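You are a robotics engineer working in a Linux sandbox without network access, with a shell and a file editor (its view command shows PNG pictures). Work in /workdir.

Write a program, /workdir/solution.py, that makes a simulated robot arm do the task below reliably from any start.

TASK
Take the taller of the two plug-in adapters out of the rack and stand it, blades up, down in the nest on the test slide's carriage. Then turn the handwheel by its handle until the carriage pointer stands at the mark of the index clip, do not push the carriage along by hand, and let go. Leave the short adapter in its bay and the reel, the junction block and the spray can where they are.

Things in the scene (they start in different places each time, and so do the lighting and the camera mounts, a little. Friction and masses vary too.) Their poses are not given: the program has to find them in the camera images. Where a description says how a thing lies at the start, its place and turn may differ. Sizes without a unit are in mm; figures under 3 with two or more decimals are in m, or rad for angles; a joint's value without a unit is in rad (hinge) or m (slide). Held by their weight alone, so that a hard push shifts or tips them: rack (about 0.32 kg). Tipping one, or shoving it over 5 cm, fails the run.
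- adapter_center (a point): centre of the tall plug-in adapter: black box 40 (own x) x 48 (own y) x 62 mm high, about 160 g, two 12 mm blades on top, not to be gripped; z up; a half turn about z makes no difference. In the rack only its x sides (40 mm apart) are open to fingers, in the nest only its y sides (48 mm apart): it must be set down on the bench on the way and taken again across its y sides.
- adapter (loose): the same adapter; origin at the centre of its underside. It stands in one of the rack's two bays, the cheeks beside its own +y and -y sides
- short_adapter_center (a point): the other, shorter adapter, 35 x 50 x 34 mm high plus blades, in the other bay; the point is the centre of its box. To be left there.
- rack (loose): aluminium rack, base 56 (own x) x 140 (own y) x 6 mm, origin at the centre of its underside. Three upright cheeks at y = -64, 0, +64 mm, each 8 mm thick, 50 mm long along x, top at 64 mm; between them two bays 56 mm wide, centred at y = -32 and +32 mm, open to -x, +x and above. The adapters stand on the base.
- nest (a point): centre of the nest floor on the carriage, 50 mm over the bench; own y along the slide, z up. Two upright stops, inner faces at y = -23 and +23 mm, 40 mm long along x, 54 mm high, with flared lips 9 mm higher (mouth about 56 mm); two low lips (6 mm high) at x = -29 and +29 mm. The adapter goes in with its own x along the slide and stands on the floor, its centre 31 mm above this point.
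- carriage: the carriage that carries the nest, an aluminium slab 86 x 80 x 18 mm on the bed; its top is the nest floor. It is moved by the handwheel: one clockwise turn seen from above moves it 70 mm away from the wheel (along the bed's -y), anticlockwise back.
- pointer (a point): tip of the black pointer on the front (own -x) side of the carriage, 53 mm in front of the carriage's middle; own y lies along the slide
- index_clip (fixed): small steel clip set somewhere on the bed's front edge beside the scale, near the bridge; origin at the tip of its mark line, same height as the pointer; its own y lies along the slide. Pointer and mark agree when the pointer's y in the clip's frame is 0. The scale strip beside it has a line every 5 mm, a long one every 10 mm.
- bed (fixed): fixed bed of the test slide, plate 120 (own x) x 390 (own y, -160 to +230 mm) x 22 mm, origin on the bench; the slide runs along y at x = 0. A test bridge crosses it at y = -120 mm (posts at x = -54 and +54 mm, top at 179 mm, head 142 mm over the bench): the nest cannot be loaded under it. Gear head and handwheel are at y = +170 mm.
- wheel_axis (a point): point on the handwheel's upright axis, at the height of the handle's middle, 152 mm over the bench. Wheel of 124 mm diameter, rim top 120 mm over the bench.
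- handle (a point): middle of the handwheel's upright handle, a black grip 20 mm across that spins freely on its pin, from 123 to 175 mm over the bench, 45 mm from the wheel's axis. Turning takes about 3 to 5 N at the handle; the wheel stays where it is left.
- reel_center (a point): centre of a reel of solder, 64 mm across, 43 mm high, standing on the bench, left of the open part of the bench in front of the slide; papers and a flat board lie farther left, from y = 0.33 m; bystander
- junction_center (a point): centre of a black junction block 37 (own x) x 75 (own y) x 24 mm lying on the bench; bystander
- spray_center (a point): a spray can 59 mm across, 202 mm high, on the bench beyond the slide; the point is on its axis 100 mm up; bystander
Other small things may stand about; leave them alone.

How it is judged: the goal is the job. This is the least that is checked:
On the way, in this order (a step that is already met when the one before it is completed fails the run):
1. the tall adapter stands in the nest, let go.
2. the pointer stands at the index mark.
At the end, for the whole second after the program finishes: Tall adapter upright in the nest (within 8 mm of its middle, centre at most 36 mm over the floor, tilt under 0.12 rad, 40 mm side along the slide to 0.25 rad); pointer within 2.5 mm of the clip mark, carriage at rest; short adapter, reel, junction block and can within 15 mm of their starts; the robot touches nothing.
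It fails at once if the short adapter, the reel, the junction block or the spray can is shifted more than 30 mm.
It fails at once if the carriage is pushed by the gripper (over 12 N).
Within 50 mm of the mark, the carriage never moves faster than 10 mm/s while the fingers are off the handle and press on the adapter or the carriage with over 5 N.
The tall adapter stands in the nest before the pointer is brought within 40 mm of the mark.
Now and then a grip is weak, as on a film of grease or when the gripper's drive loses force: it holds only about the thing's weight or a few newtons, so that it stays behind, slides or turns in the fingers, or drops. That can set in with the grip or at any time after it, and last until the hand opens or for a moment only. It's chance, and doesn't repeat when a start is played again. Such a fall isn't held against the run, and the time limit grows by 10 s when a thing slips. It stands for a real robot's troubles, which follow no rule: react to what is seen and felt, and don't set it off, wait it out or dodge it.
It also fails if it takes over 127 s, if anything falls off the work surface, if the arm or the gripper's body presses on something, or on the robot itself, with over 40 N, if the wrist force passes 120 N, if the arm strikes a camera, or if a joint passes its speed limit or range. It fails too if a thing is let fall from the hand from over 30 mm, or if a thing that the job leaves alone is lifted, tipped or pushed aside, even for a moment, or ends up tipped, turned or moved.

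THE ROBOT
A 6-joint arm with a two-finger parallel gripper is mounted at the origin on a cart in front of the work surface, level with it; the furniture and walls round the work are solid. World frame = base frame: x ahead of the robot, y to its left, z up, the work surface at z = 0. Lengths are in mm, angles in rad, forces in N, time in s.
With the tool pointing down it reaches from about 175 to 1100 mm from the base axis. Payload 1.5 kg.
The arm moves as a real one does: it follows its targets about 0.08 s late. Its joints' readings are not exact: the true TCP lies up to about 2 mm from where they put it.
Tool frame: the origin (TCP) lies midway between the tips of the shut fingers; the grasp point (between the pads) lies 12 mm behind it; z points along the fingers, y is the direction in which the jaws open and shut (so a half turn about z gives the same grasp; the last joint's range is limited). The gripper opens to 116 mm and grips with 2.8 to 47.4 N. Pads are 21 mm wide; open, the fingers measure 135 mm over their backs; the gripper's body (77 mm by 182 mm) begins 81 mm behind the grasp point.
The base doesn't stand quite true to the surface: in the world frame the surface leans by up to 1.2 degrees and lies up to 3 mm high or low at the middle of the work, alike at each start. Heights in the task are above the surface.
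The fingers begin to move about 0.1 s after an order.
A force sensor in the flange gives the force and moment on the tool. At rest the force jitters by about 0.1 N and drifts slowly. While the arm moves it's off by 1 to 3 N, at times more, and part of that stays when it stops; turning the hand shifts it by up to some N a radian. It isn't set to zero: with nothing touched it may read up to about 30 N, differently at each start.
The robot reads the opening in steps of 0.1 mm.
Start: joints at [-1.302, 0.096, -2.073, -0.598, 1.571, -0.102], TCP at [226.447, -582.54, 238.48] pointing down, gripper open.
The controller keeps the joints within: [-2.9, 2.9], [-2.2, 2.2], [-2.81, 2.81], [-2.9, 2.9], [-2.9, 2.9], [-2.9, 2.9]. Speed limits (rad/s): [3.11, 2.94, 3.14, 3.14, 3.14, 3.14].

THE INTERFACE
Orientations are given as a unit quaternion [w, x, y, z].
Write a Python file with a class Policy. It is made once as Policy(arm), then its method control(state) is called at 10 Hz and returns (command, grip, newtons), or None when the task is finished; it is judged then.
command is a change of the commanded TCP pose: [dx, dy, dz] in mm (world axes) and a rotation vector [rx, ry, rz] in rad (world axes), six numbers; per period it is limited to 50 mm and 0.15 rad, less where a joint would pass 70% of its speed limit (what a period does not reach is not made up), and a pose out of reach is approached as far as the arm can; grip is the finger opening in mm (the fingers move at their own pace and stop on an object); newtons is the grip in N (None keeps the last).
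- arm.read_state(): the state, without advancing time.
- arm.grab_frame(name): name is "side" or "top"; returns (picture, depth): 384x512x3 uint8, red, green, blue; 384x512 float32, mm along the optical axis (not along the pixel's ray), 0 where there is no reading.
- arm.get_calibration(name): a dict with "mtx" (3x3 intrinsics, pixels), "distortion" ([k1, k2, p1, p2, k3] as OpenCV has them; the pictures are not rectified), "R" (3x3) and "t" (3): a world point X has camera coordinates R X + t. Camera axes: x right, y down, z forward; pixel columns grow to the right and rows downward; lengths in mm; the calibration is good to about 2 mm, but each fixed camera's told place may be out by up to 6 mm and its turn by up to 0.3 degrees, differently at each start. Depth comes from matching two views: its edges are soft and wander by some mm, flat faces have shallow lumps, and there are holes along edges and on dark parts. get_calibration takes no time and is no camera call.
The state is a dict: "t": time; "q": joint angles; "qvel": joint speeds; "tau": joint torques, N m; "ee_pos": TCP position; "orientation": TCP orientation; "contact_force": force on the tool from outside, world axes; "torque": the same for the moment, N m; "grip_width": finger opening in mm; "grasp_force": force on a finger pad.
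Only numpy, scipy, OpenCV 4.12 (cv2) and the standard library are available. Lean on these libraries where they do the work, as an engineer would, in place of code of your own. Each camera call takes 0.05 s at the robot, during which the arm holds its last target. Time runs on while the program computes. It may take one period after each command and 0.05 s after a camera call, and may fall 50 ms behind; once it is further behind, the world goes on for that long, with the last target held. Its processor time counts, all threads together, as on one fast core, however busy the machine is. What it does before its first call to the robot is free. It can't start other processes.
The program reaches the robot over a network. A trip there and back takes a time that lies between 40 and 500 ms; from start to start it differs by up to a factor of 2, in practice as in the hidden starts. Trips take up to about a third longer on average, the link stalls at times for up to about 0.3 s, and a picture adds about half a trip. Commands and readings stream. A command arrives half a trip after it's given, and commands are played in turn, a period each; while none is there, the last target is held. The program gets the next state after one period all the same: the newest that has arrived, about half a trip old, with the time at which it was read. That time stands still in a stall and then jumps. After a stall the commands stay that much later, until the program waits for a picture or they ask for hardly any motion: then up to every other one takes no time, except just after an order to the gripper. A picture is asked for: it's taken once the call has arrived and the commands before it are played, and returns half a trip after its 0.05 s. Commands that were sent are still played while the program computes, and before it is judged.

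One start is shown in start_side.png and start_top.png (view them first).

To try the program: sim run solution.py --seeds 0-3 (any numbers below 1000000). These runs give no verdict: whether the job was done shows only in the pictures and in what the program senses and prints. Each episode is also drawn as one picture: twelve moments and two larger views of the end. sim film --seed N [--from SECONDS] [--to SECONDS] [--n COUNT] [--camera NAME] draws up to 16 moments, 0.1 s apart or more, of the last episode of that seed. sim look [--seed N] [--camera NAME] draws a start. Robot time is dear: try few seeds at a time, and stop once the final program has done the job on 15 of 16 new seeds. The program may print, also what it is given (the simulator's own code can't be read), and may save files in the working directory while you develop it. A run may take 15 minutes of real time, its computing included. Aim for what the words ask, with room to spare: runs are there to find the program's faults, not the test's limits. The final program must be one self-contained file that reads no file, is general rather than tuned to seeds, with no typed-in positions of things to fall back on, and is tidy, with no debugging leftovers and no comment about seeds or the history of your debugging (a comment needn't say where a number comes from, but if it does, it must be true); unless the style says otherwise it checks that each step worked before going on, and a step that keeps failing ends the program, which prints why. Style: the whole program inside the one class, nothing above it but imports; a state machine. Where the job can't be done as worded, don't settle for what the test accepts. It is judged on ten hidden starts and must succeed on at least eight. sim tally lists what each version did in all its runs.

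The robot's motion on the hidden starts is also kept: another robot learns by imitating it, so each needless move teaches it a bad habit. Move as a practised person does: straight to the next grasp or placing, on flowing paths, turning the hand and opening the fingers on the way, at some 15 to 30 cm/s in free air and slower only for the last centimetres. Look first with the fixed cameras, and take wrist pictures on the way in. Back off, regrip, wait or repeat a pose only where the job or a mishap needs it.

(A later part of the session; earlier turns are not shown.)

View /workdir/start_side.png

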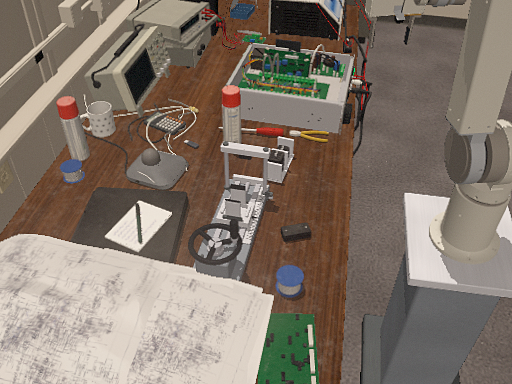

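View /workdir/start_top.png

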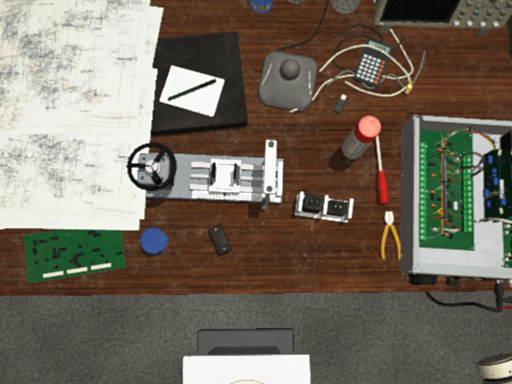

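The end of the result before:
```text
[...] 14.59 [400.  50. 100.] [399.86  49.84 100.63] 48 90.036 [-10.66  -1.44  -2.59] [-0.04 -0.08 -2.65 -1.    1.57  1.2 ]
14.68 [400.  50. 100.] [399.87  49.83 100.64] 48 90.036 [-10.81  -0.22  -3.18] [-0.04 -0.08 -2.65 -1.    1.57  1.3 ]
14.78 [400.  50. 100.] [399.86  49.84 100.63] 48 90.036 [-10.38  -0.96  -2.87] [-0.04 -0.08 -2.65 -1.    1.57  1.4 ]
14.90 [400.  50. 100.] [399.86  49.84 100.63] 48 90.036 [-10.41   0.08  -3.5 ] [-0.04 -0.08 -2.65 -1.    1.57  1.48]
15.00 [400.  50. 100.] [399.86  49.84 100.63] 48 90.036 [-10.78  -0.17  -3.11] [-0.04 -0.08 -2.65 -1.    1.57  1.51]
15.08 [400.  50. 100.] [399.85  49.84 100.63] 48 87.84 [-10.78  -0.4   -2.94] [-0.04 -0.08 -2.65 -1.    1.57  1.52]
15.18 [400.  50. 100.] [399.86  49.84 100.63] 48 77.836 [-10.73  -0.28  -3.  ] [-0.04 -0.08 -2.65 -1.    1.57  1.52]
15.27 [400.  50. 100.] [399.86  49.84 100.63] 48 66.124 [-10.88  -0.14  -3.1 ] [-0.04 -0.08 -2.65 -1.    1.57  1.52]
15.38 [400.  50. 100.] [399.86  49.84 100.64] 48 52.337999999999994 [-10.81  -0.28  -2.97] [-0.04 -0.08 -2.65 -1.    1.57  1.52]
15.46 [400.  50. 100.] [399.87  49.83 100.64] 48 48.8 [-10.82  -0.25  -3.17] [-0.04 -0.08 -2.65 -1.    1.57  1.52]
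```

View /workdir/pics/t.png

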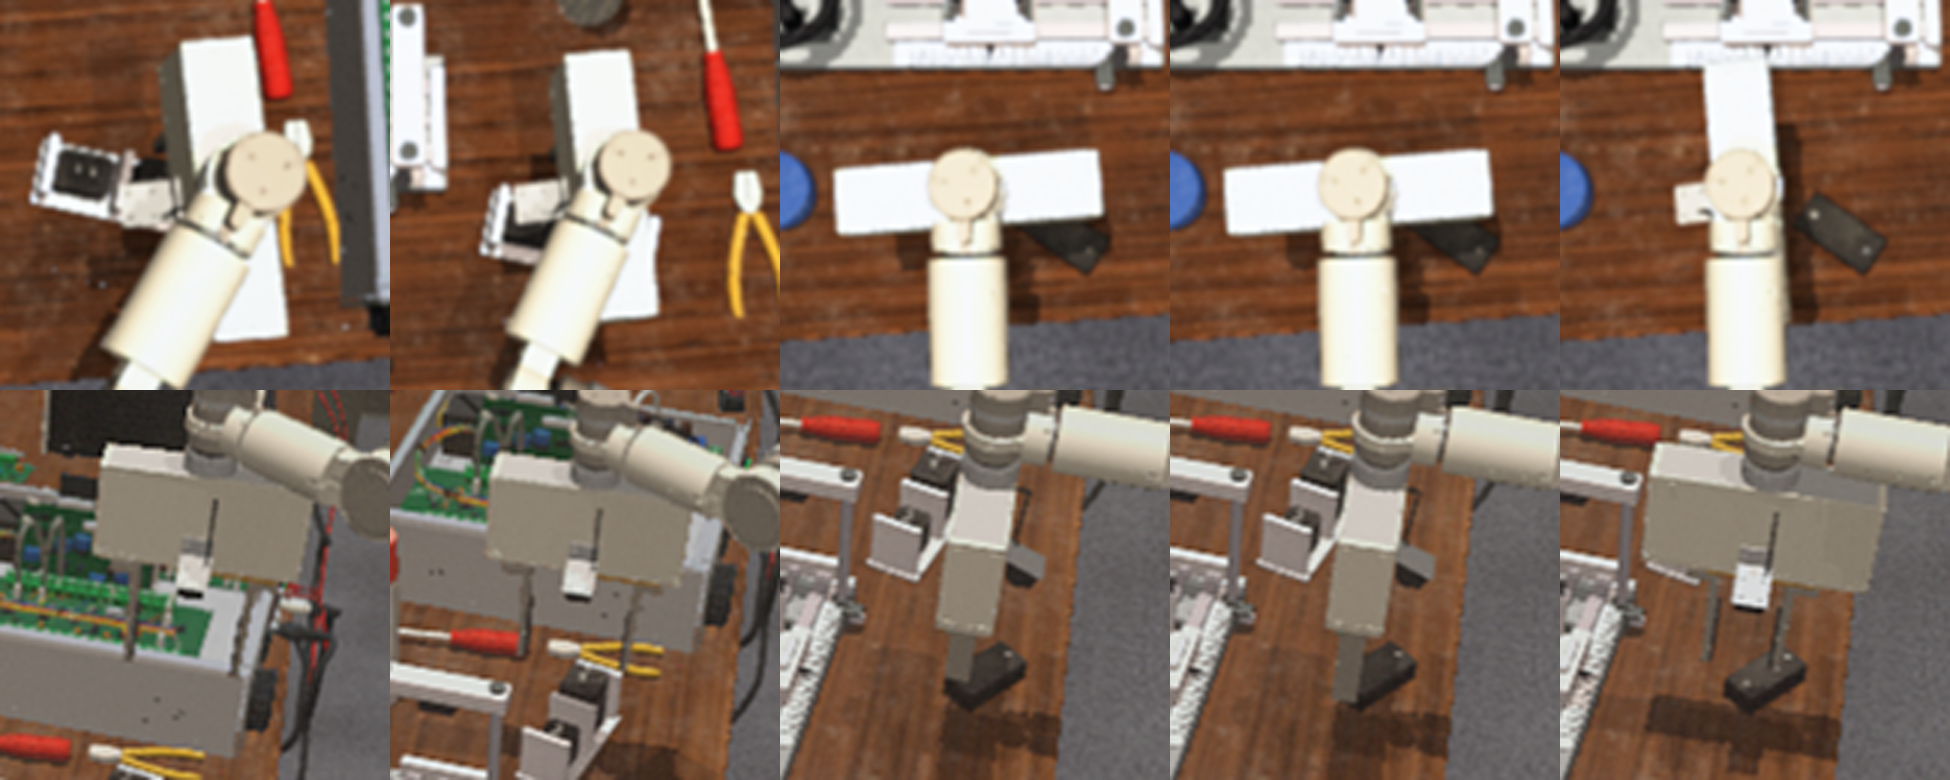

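```bash
cd /workdir; cat > dev/cap.py <<'E'
import numpy as np, time, pickle, os
class Policy:
    def __init__(s, arm):
        s.arm=arm
    def control(s, st):
        a=s.arm
        d={'st':st}
        for n in ('top','side'):
            d[n]=[a.grab_frame(n)]
            d[n+'_cal']=a.get_calibration(n)
        f='/workdir/data/cap_%d.pkl'%int(time.time()*1000+os.getpid())
        print(f,a.read_state()['t'])
        pickle.dump(d,open(f,'wb'))
        return None
E
sim run dev/cap.py --seeds 5-20 | grep -E "pkl"
cat > dev/v3.py <<'E'
import numpy as np,pickle,glob,cv2
np.set_printoptions(precision=3,suppress=True,linewidth=200)
fs=sorted(glob.glob('data/cap_*.pkl'))
def cloud(c,dp):
    v,u=np.mgrid[:384,:512]
    r=cv2.undistortPoints(np.stack([u,v],-1).reshape(-1,1,2).astype(np.float32),c['mtx'],c['distortion']).reshape(384,512,2)
    P=np.dstack([r*dp[...,None],dp]); return (P-c['t'])@c['R']
T=[]
for f in fs:
    d=pickle.load(open(f,'rb'));o=[]
    for n in('top','side'):
        im,dp=d[n][0];W=cloud(d[n+'_cal'],dp)
        m=(dp>0)&(W[...,0]>300)&(W[...,0]<800)&(abs(W[...,1])<330)&(abs(W[...,2])<25)&(im[...,0]>1.3*im[...,2].astype(float))
        P=W[m];k=np.ones(len(P),bool)
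        for i in range(5):
            A=np.c_[P[:,0]-500,P[:,1],np.ones(len(P))];co=np.linalg.lstsq(A[k],P[k,2],rcond=None)[0];r=P[:,2]-A@co;k=abs(r)<2.5*r[k].std()
        o+=[np.degrees(co[0]),np.degrees(co[1]),co[2],r[k].std()]
    print(np.array(o))
    T.append(d['top'][0][0][70:310,90:430,::-1])
cv2.imwrite('pics/t.png',cv2.resize(np.vstack([np.hstack(T[i:i+4]) for i in range(0,20,4)]),None,fx=1.4,fy=1.4,interpolation=cv2.INTER_CUBIC))
E
python3 dev/v3.py
```

View /workdir/pics/t.png

View /workdir/pics/film_5_4.png

```text
    /workdir/data/cap_1799213169167.pkl 1.1
    /workdir/data/cap_1799213169030.pkl 0.6
    /workdir/data/cap_1799213168953.pkl 0.6333
    /workdir/data/cap_1799213168931.pkl 0.6833
    /workdir/data/cap_1799213173185.pkl 0.725
    /workdir/data/cap_1799213172878.pkl 0.6083
    /workdir/data/cap_1799213172794.pkl 0.7417
    /workdir/data/cap_1799213174133.pkl 0.9333
    /workdir/data/cap_1799213177031.pkl 1.0167
    /workdir/data/cap_1799213176739.pkl 0.7583
    /workdir/data/cap_1799213178006.pkl 0.8917
    /workdir/data/cap_1799213179043.pkl 0.925
    /workdir/data/cap_1799213180808.pkl 0.8333
    /workdir/data/cap_1799213180771.pkl 0.75
    /workdir/data/cap_1799213181878.pkl 1.0083
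    /workdir/data/cap_1799213182783.pkl 0.9833
[-1.002  0.139 -2.77   3.691 -1.033 -0.117 -0.141  3.391]
[-1.    -0.207  0.823  3.772 -0.977 -0.283  6.297  3.123]
[-0.905  0.144  7.223  3.721 -0.624  0.176 -3.951  3.233]
[-0.898  0.093  4.593  3.592 -1.431  0.254 -6.618  3.323]
[-1.053  0.115  7.342  3.777 -0.696  0.034  5.523  3.484]
[-0.77   0.211  8.827  3.638 -0.821 -0.19   3.086  3.413]
[-0.695 -0.08   9.293  3.918 -0.728 -0.115  3.76   3.379]
[-0.885  0.011  3.929  3.744 -0.751  0.203  2.113  3.137]
[-1.273  0.087  1.394  3.81  -0.918 -0.009  4.988  3.553]
[-0.938  0.304  7.672  3.908 -1.108  0.223  3.407  3.205]
[-0.944 -0.059  7.2    3.675 -1.175  0.214 -4.85   3.226]
[-0.824  0.048 -4.057  3.76  -1.121 -0.119 -2.385  3.187]
[-0.975 -0.018  1.016  3.712 -0.888 -0.073  0.029  3.157]
[-0.606  0.149  8.833  3.705 -1.14   0.076  3.108  2.883]
[-1.284  0.18   3.686  3.642 -1.185  0.026 -2.278  3.462]
[-0.957 -0.182  2.181  3.995 -0.799 -0.093  6.054  3.225]
[-1.085  0.169 -4.946  3.881 -1.192  0.192  1.621  3.443]
[-1.101  0.204 -2.491  3.849 -0.886 -0.238  9.725  3.358]
[-0.995  0.018  0.758  3.803 -0.879 -0.027 -1.456  3.04 ]
[-1.133 -0.03   7.292  3.805 -0.943 -0.176  6.777  3.009]
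```

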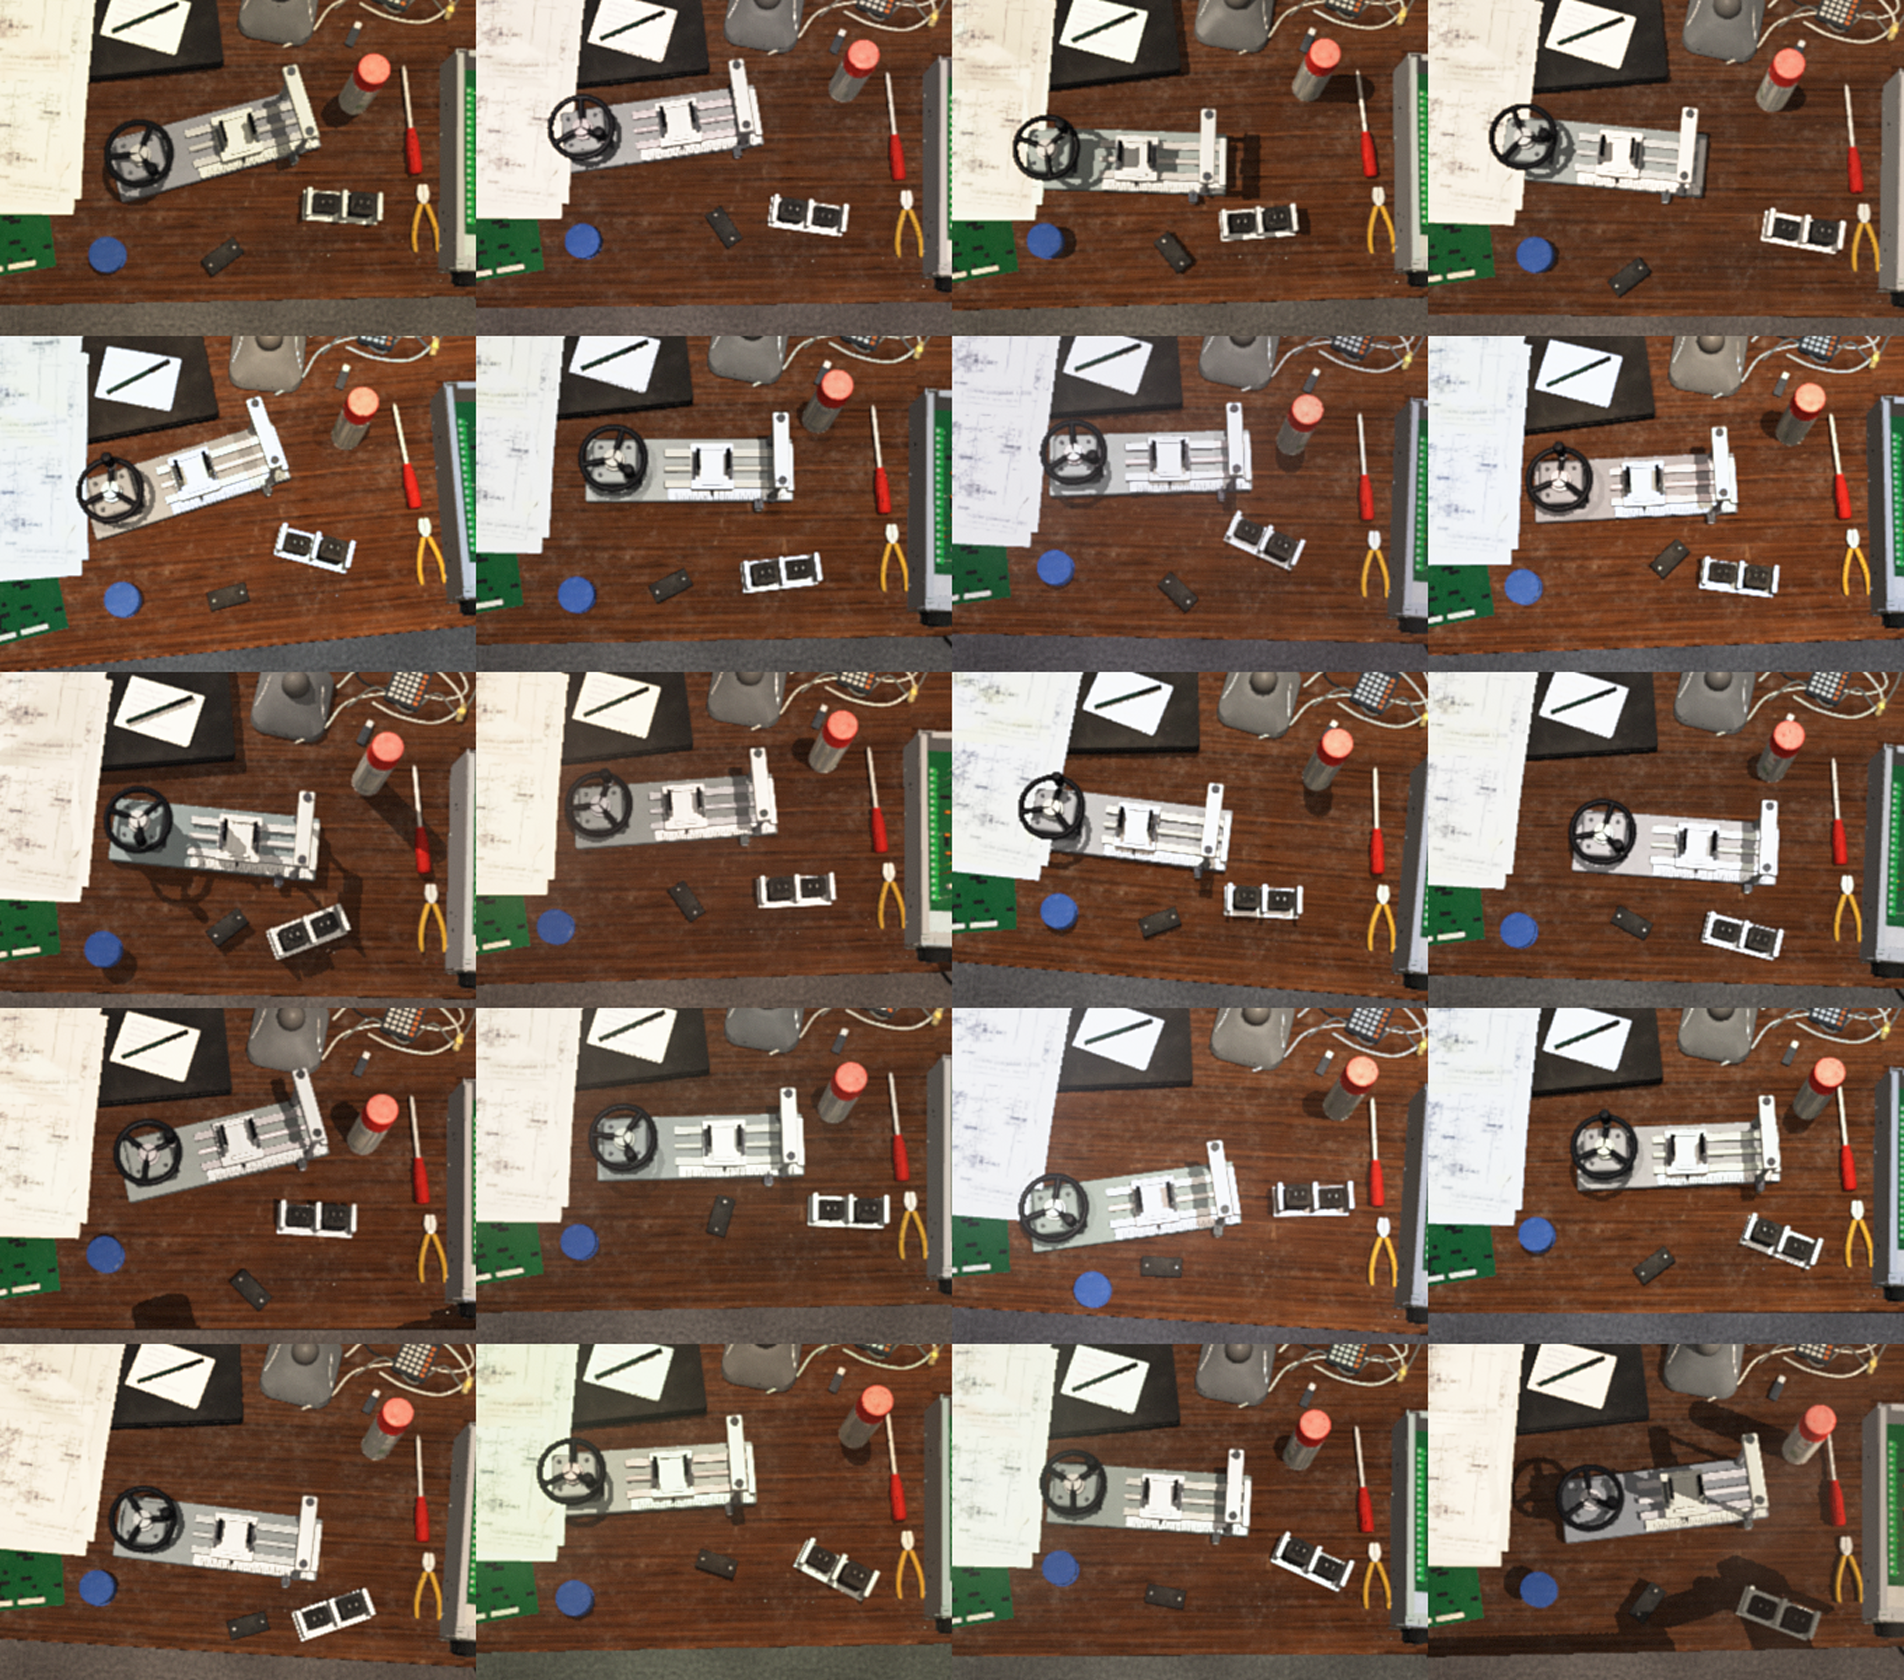

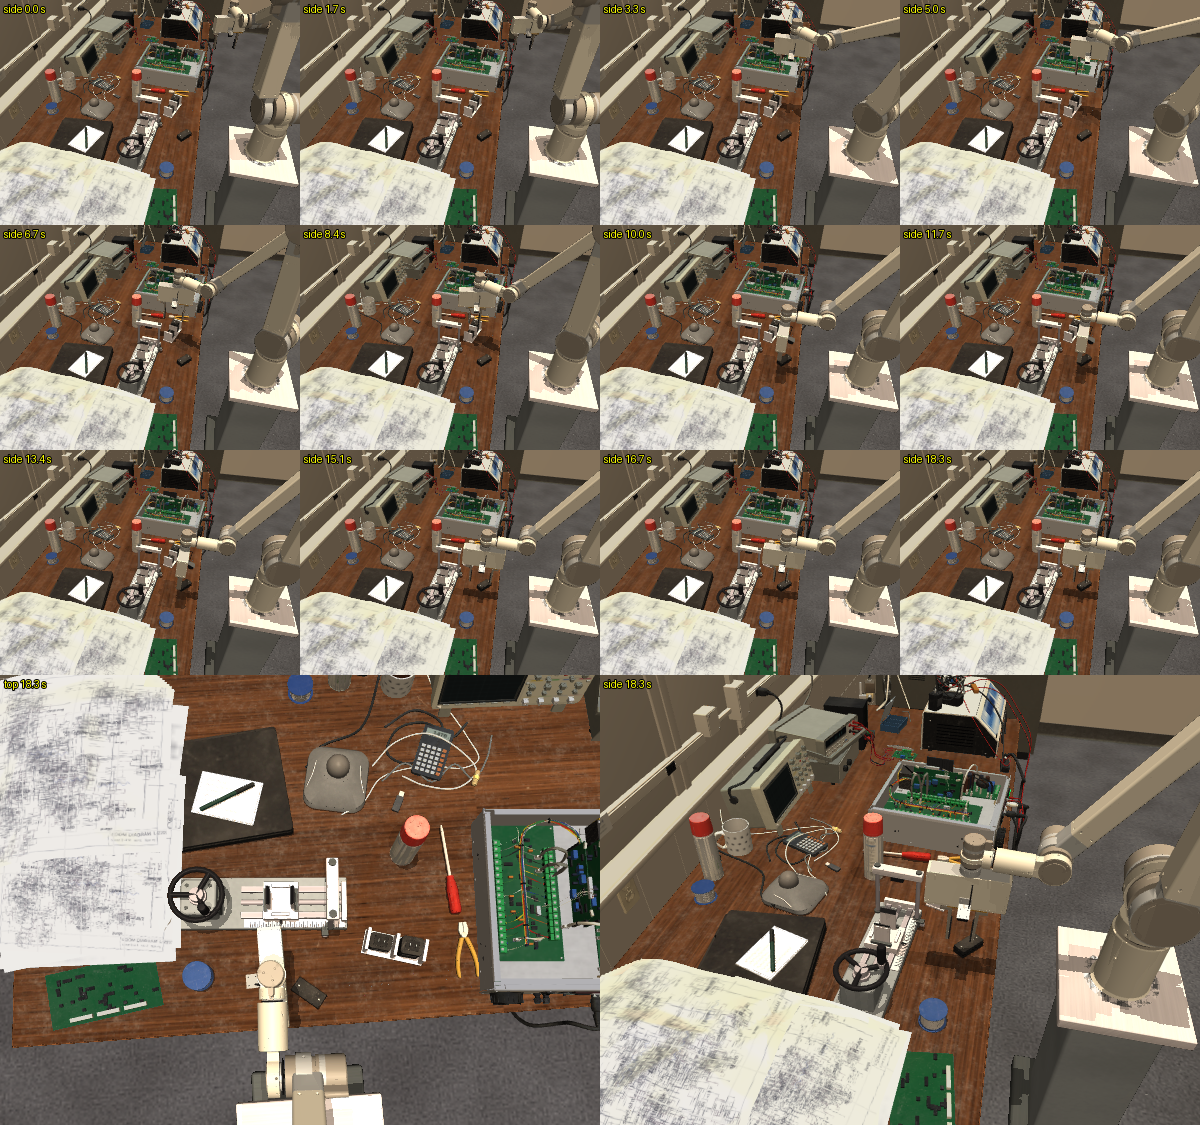

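```bash
cd /workdir; cat > dev/lib.py <<'E'
import numpy as np,pickle,glob,cv2
from scipy import ndimage as ndi, optimize as opt
np.set_printoptions(precision=2,suppress=True,linewidth=200)
def cloud(c,dp):
    v,u=np.mgrid[:384,:512]
    r=cv2.undistortPoints(np.stack([u,v],-1).reshape(-1,1,2).astype(np.float32),c['mtx'],c['distortion']).reshape(384,512,2)
    P=np.dstack([r*dp[...,None],dp]); return (P-c['t'])@c['R']
class V:
    def __init__(s,c,fr,B=None):
        s.c=c;s.im,dp=fr;W=cloud(c,dp);im=s.im
        if B is None:
            m=(dp>0)&(W[...,0]>300)&(W[...,0]<800)&(abs(W[...,1])<330)&(abs(W[...,2])<25)&(im[...,0]>1.3*im[...,2].astype(float))
            P=W[m];k=np.ones(len(P),bool)
            for i in range(5):
                A=np.c_[P[:,0],P[:,1],np.ones(len(P))];co=np.linalg.lstsq(A[k],P[k,2],rcond=None)[0];r=P[:,2]-A@co;k=abs(r)<2.5*r[k].std()
            n=np.array([-co[0],-co[1],1]);n/=np.linalg.norm(n);x=np.cross([0,1,0],n);x/=np.linalg.norm(x)
            B=(np.c_[x,np.cross(n,x),n],np.array([0,0,co[2]]))
        s.B=B;s.W=W
        s.P=(W-B[1])@B[0]; s.h=np.where(dp>0,s.P[...,2],np.nan).astype(np.float32)
        s.g=cv2.cvtColor(im,cv2.COLOR_RGB2GRAY).astype(np.float32)
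    def px(s,P):
        c=s.c;X=(P@s.B[0].T+s.B[1])@c['R'].T+c['t'];x=X[...,:2]/X[...,2:]
        x=x*(1+c['distortion'][0]*(x**2).sum(-1,keepdims=True))
        return (x*c['mtx'][0,0]+c['mtx'][:2,2]).astype(np.float32)
    def ortho(s,img,pose,xs,ys,z,it=cv2.INTER_LINEAR):
        X,Y=np.meshgrid(xs,ys,indexing='ij');c,sn=np.cos(pose[2]),np.sin(pose[2])
        return cv2.remap(img,s.px(np.dstack([pose[0]+c*X-sn*Y,pose[1]+sn*X+c*Y,np.full(X.shape,z)])),None,it)
    def samp(s,img,P):
        return cv2.remap(img,s.px(P).reshape(1,-1,2),None,cv2.INTER_LINEAR)[0]
def load():
    for f in sorted(glob.glob('/workdir/data/cap_*.pkl')):
        d=pickle.load(open(f,'rb'));yield d
def bed(v):
    xs=np.arange(300,850,2.);ys=np.arange(-400,450,2.)
    g=v.ortho(v.g,(0,0,0),xs,ys,116);h=v.ortho(v.h,(0,0,0),xs,ys,116,cv2.INTER_NEAREST)
    m=((g<60)&~(abs(h-110)>35)).astype(np.float32)
    r=np.hypot(*np.mgrid[-36:37,-36:37])*2;k=(abs(r-57)<4).astype(np.float32)
    R=cv2.filter2D(m,-1,k/k.sum());i,j=np.unravel_index(R.argmax(),R.shape);w=np.array([xs[i],ys[j]])
    best=[]
    for th in np.arange(-.7,.7,.005):
        c,s=np.cos(th),np.sin(th);p=w+np.outer(np.arange(-50,51,5),[c,s])-290*np.array([-s,c])
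        best.append((np.mean(abs(v.samp(v.h,np.c_[p,np.full(len(p),179)])-179)<20),th))
    best=np.array(best);th=best[best[:,0]>=.9*best[:,0].max(),1].mean()
    def f(p):
        a=np.linspace(0,2*np.pi,90);u=np.c_[np.cos(a),np.sin(a)]
        return np.minimum(v.samp(v.g,np.c_[p+57*u,np.full(90,115)]),100).mean()
    w=opt.minimize(f,w,method='Nelder-Mead',options=dict(initial_simplex=w+[[0,0],[2,0],[0,2]],xatol=.05)).x
    return w,th,R.max(),best[:,0].max()
E
cat > dev/v4.py <<'E'
from lib import *
A=[];Bq=[];C=[];D=[]
for d in load():
    v=V(d['top_cal'],d['top'][0]);w,th,a,b=bed(v)
    pose=(w[0]+170*np.sin(th),w[1]-170*np.cos(th),th)
    sc=[]
    for sx in(-54,54):
        xs=sx+np.arange(-11,11.1,.25);ys=-120+np.arange(-9,9.1,.25)
        o=cv2.GaussianBlur(v.ortho(v.g,pose,xs,ys,180,cv2.INTER_CUBIC),(0,0),10);i,j=np.unravel_index(o[15:-15,15:-15].argmin(),o[15:-15,15:-15].shape);sc+=[xs[i+15],ys[j+15]]
    print(np.array(pose),a,b,np.array(sc))
    A.append(v.ortho(v.im,pose,np.arange(-38,-95,-.4),np.arange(90,-160,-.4),24,cv2.INTER_CUBIC))
    Bq.append(v.ortho(v.im,pose,np.arange(60,-60,-.4),np.arange(90,-60,-.4),50,cv2.INTER_CUBIC))
cv2.imwrite('pics/t.png',np.vstack([np.hstack(A[i:i+3]) for i in range(0,18,3)])[...,::-1])
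cv2.imwrite('pics/s.png',np.vstack([np.hstack(Bq[i:i+5]) for i in range(0,20,5)])[...,::-1])
E
python3 dev/v4.py
```

View /workdir/pics/t.png

View /workdir/pics/s.png

```text
[599.32 -12.45   0.25] 0.97625697 1.0 [ -50.75 -120.75   57.   -119.25]
[640.15  49.85   0.12] 0.78491616 1.0 [ -46.75 -119.5    61.   -117.  ]
[577.57  69.    -0.08] 0.7709497 1.0 [ -50.75 -118.5    57.   -117.25]
[601.55  77.72  -0.1 ] 0.78491616 1.0 [ -53.75 -117.5    53.5  -117.5 ]
[634.71  28.93   0.21] 0.80307263 1.0 [ -50.75 -117.5    56.25 -116.75]
[616.04 -33.7   -0.02] 0.96229047 1.0 [ -46.75 -118.     61.25 -116.  ]
[635.72  14.51   0.05] 0.7388268 1.0 [ -51.   -117.5    55.75 -116.75]
[605.38  -0.45   0.01] 0.9175977 1.0 [ -51.25 -117.5    55.5  -117.75]
[579.15  -8.27  -0.09] 0.9078212 1.0 [ -53.75 -118.25   53.75 -118.  ]
[622.08  -1.94   0.03] 0.8296089 1.0 [ -47.25 -118.5    58.75 -115.75]
[586.98  80.21  -0.05] 0.7178771 1.0 [ -53.75 -117.5    53.   -116.75]
[560.51 -75.11  -0.04] 0.9162011 1.0 [ -57.75 -124.     50.   -125.25]
[647.94 -15.69   0.22] 0.95530725 1.0 [ -51.   -121.75   56.   -118.5 ]
[611.72 -19.02  -0.01] 0.8296089 1.0 [ -54.25 -120.25   53.   -119.  ]
[513.14  63.62   0.19] 0.18994413 0.7619047619047619 [ -54.5  -125.25   53.   -125.  ]
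[598.08 -75.69   0.04] 0.9175977 0.9523809523809523 [ -51.25 -119.5    56.   -119.25]
[517.95  -2.79  -0.08] 0.9497206 1.0 [ -52.25 -121.     55.25 -119.  ]
[616.78  66.91   0.04] 0.6243017 1.0 [ -53.   -119.     54.75 -118.75]
[593.41  24.46  -0.1 ] 0.63966477 1.0 [ -61.25 -114.75   61.25 -114.75]
[590.67 -69.77   0.09] 0.920391 1.0 [ -48.75 -121.     58.25 -119.  ]
```

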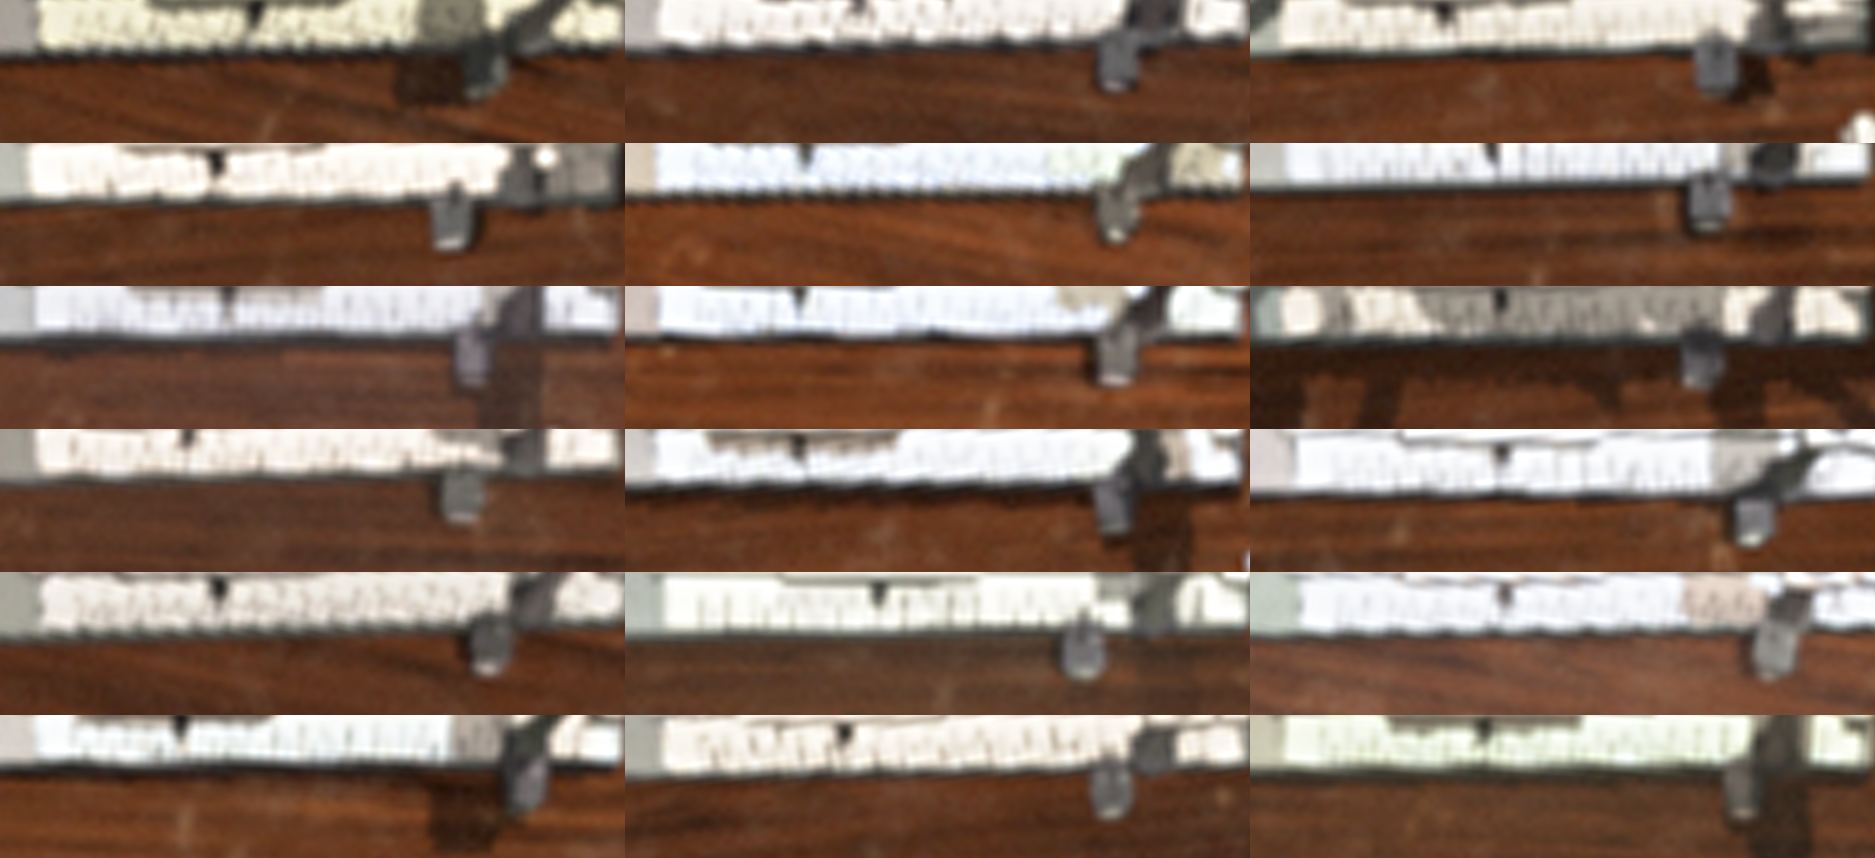

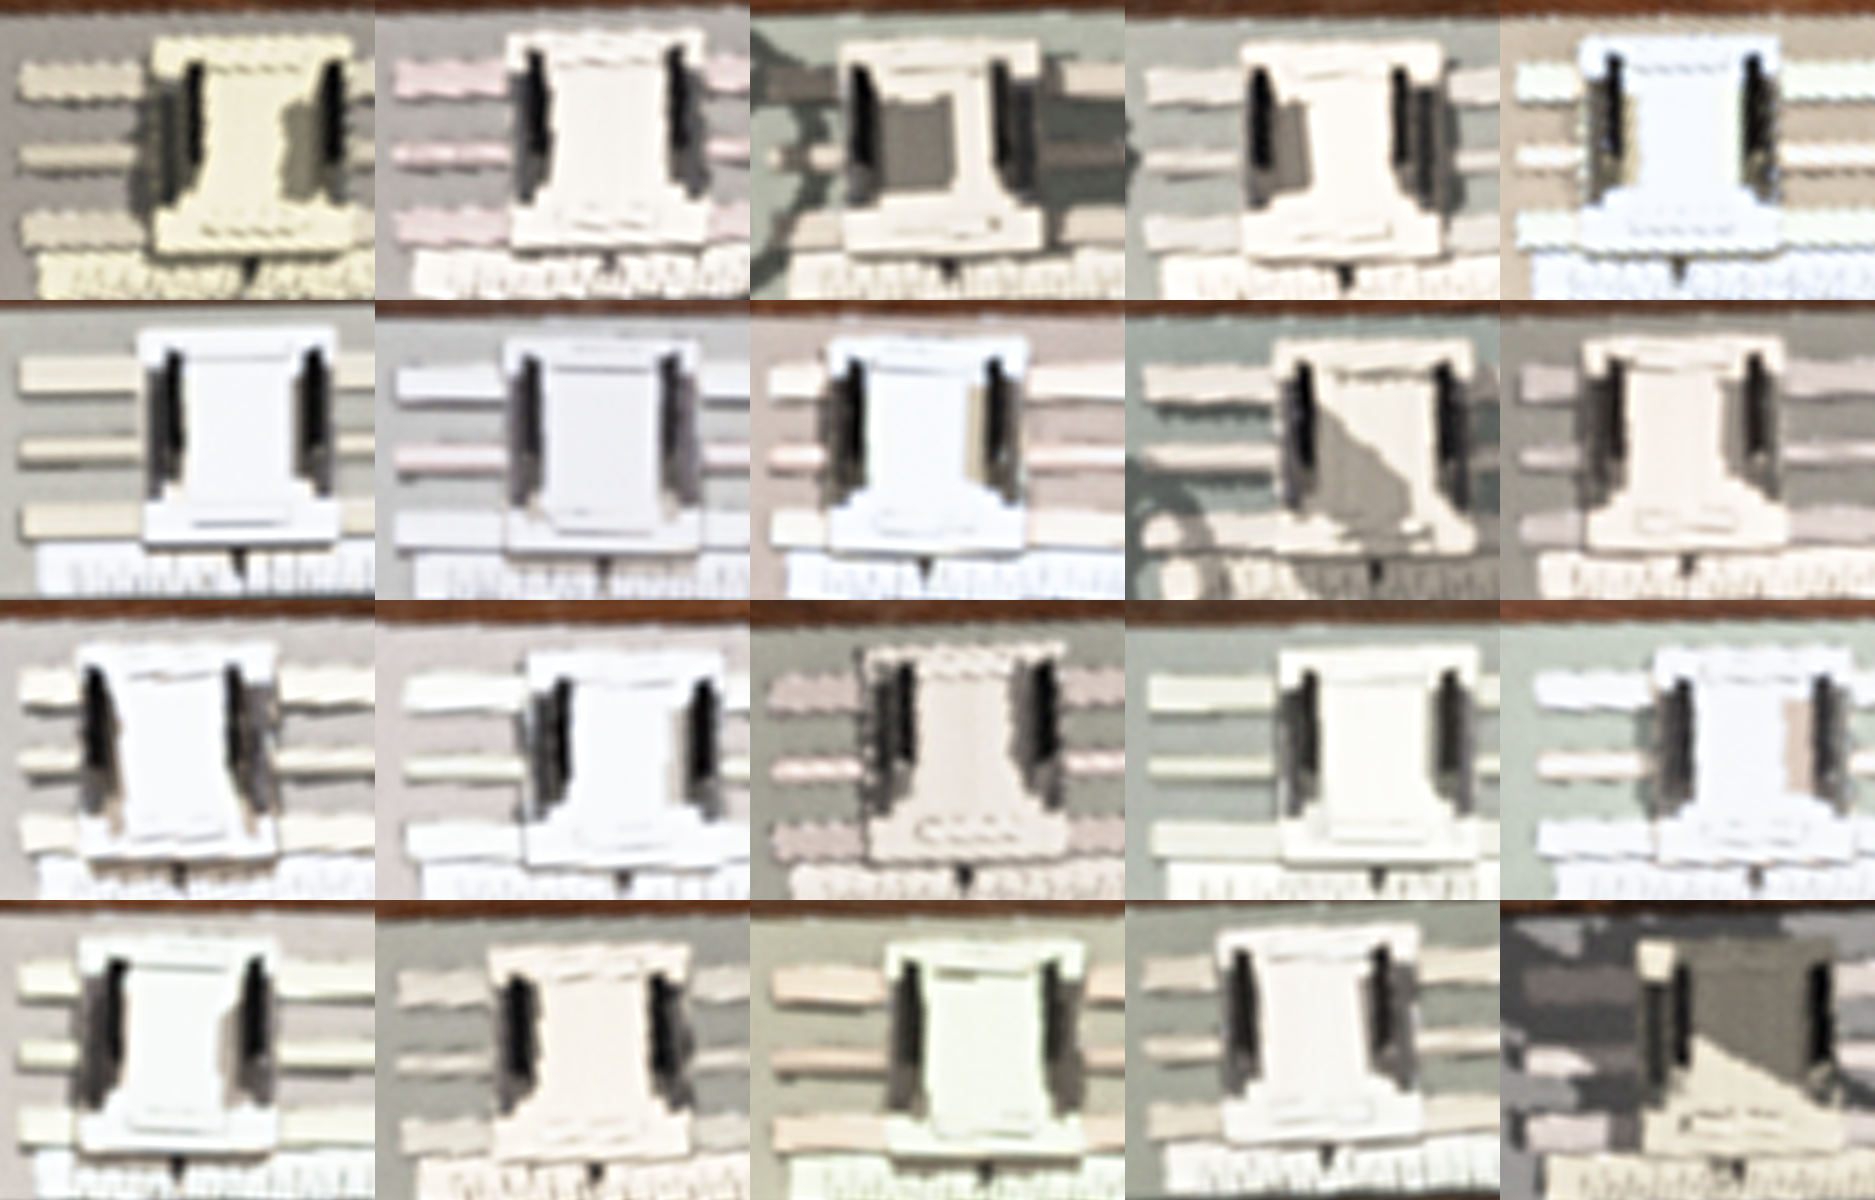

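```bash
cd /workdir; cat > dev/v5.py <<'E'
from lib import *
A=[]
for d in load():
    v=V(d['top_cal'],d['top'][0]);w,th,a,b=bed(v)
    o=v.ortho(v.im,(*w,th),np.arange(90,-90,-.5),np.arange(90,-90,-.5),115,cv2.INTER_CUBIC)
    cv2.circle(o,(180,180),124,(255,0,0),1);cv2.circle(o,(180,180),2,(255,0,0),1);A.append(o)
    print(d['top_cal']['mtx'][0],d['top_cal']['distortion'][0],-d['top_cal']['R'].T@d['top_cal']['t'])
cv2.imwrite('pics/s.png',np.vstack([np.hstack(A[i:i+5]) for i in range(0,20,5)])[...,::-1])
E
python3 dev/v5.py
```

View /workdir/pics/s.png

```text
[531.59   0.   252.65] 0.00272018568127243 [ 329.5     4.11 1402.65]
[531.59   0.   252.65] 0.00272018568127243 [ 331.48   -3.83 1426.4 ]
[531.59   0.   252.65] 0.00272018568127243 [ 316.33   -3.41 1431.78]
[531.59   0.   252.65] 0.00272018568127243 [ 329.81   14.81 1407.13]
[531.59   0.   252.65] 0.00272018568127243 [ 305.34    8.96 1421.58]
[531.59   0.   252.65] 0.00272018568127243 [ 330.76   13.04 1399.35]
[531.59   0.   252.65] 0.00272018568127243 [ 314.42  -16.21 1430.45]
[531.59   0.   252.65] 0.00272018568127243 [ 306.63    2.51 1429.7 ]
[531.59   0.   252.65] 0.00272018568127243 [ 306.99    1.03 1401.01]
[531.59   0.   252.65] 0.00272018568127243 [ 319.31   -1.21 1433.22]
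[531.59   0.   252.65] 0.00272018568127243 [ 304.17   -2.28 1427.  ]
[531.59   0.   252.65] 0.00272018568127243 [ 311.27   -5.23 1432.56]
[531.59   0.   252.65] 0.00272018568127243 [ 305.82   -1.72 1401.09]
[531.59   0.   252.65] 0.00272018568127243 [ 329.99  -11.53 1409.21]
[531.59   0.   252.65] 0.00272018568127243 [ 309.57  -13.08 1400.23]
[531.59   0.   252.65] 0.00272018568127243 [ 304.12   -2.4  1432.  ]
[531.59   0.   252.65] 0.00272018568127243 [ 301.06   -9.45 1426.02]
[531.59   0.   252.65] 0.00272018568127243 [ 326.69   10.54 1398.2 ]
[531.59   0.   252.65] 0.00272018568127243 [ 311.64   -6.66 1429.09]
[531.59   0.   252.65] 0.00272018568127243 [ 336.6     9.15 1426.6 ]
```

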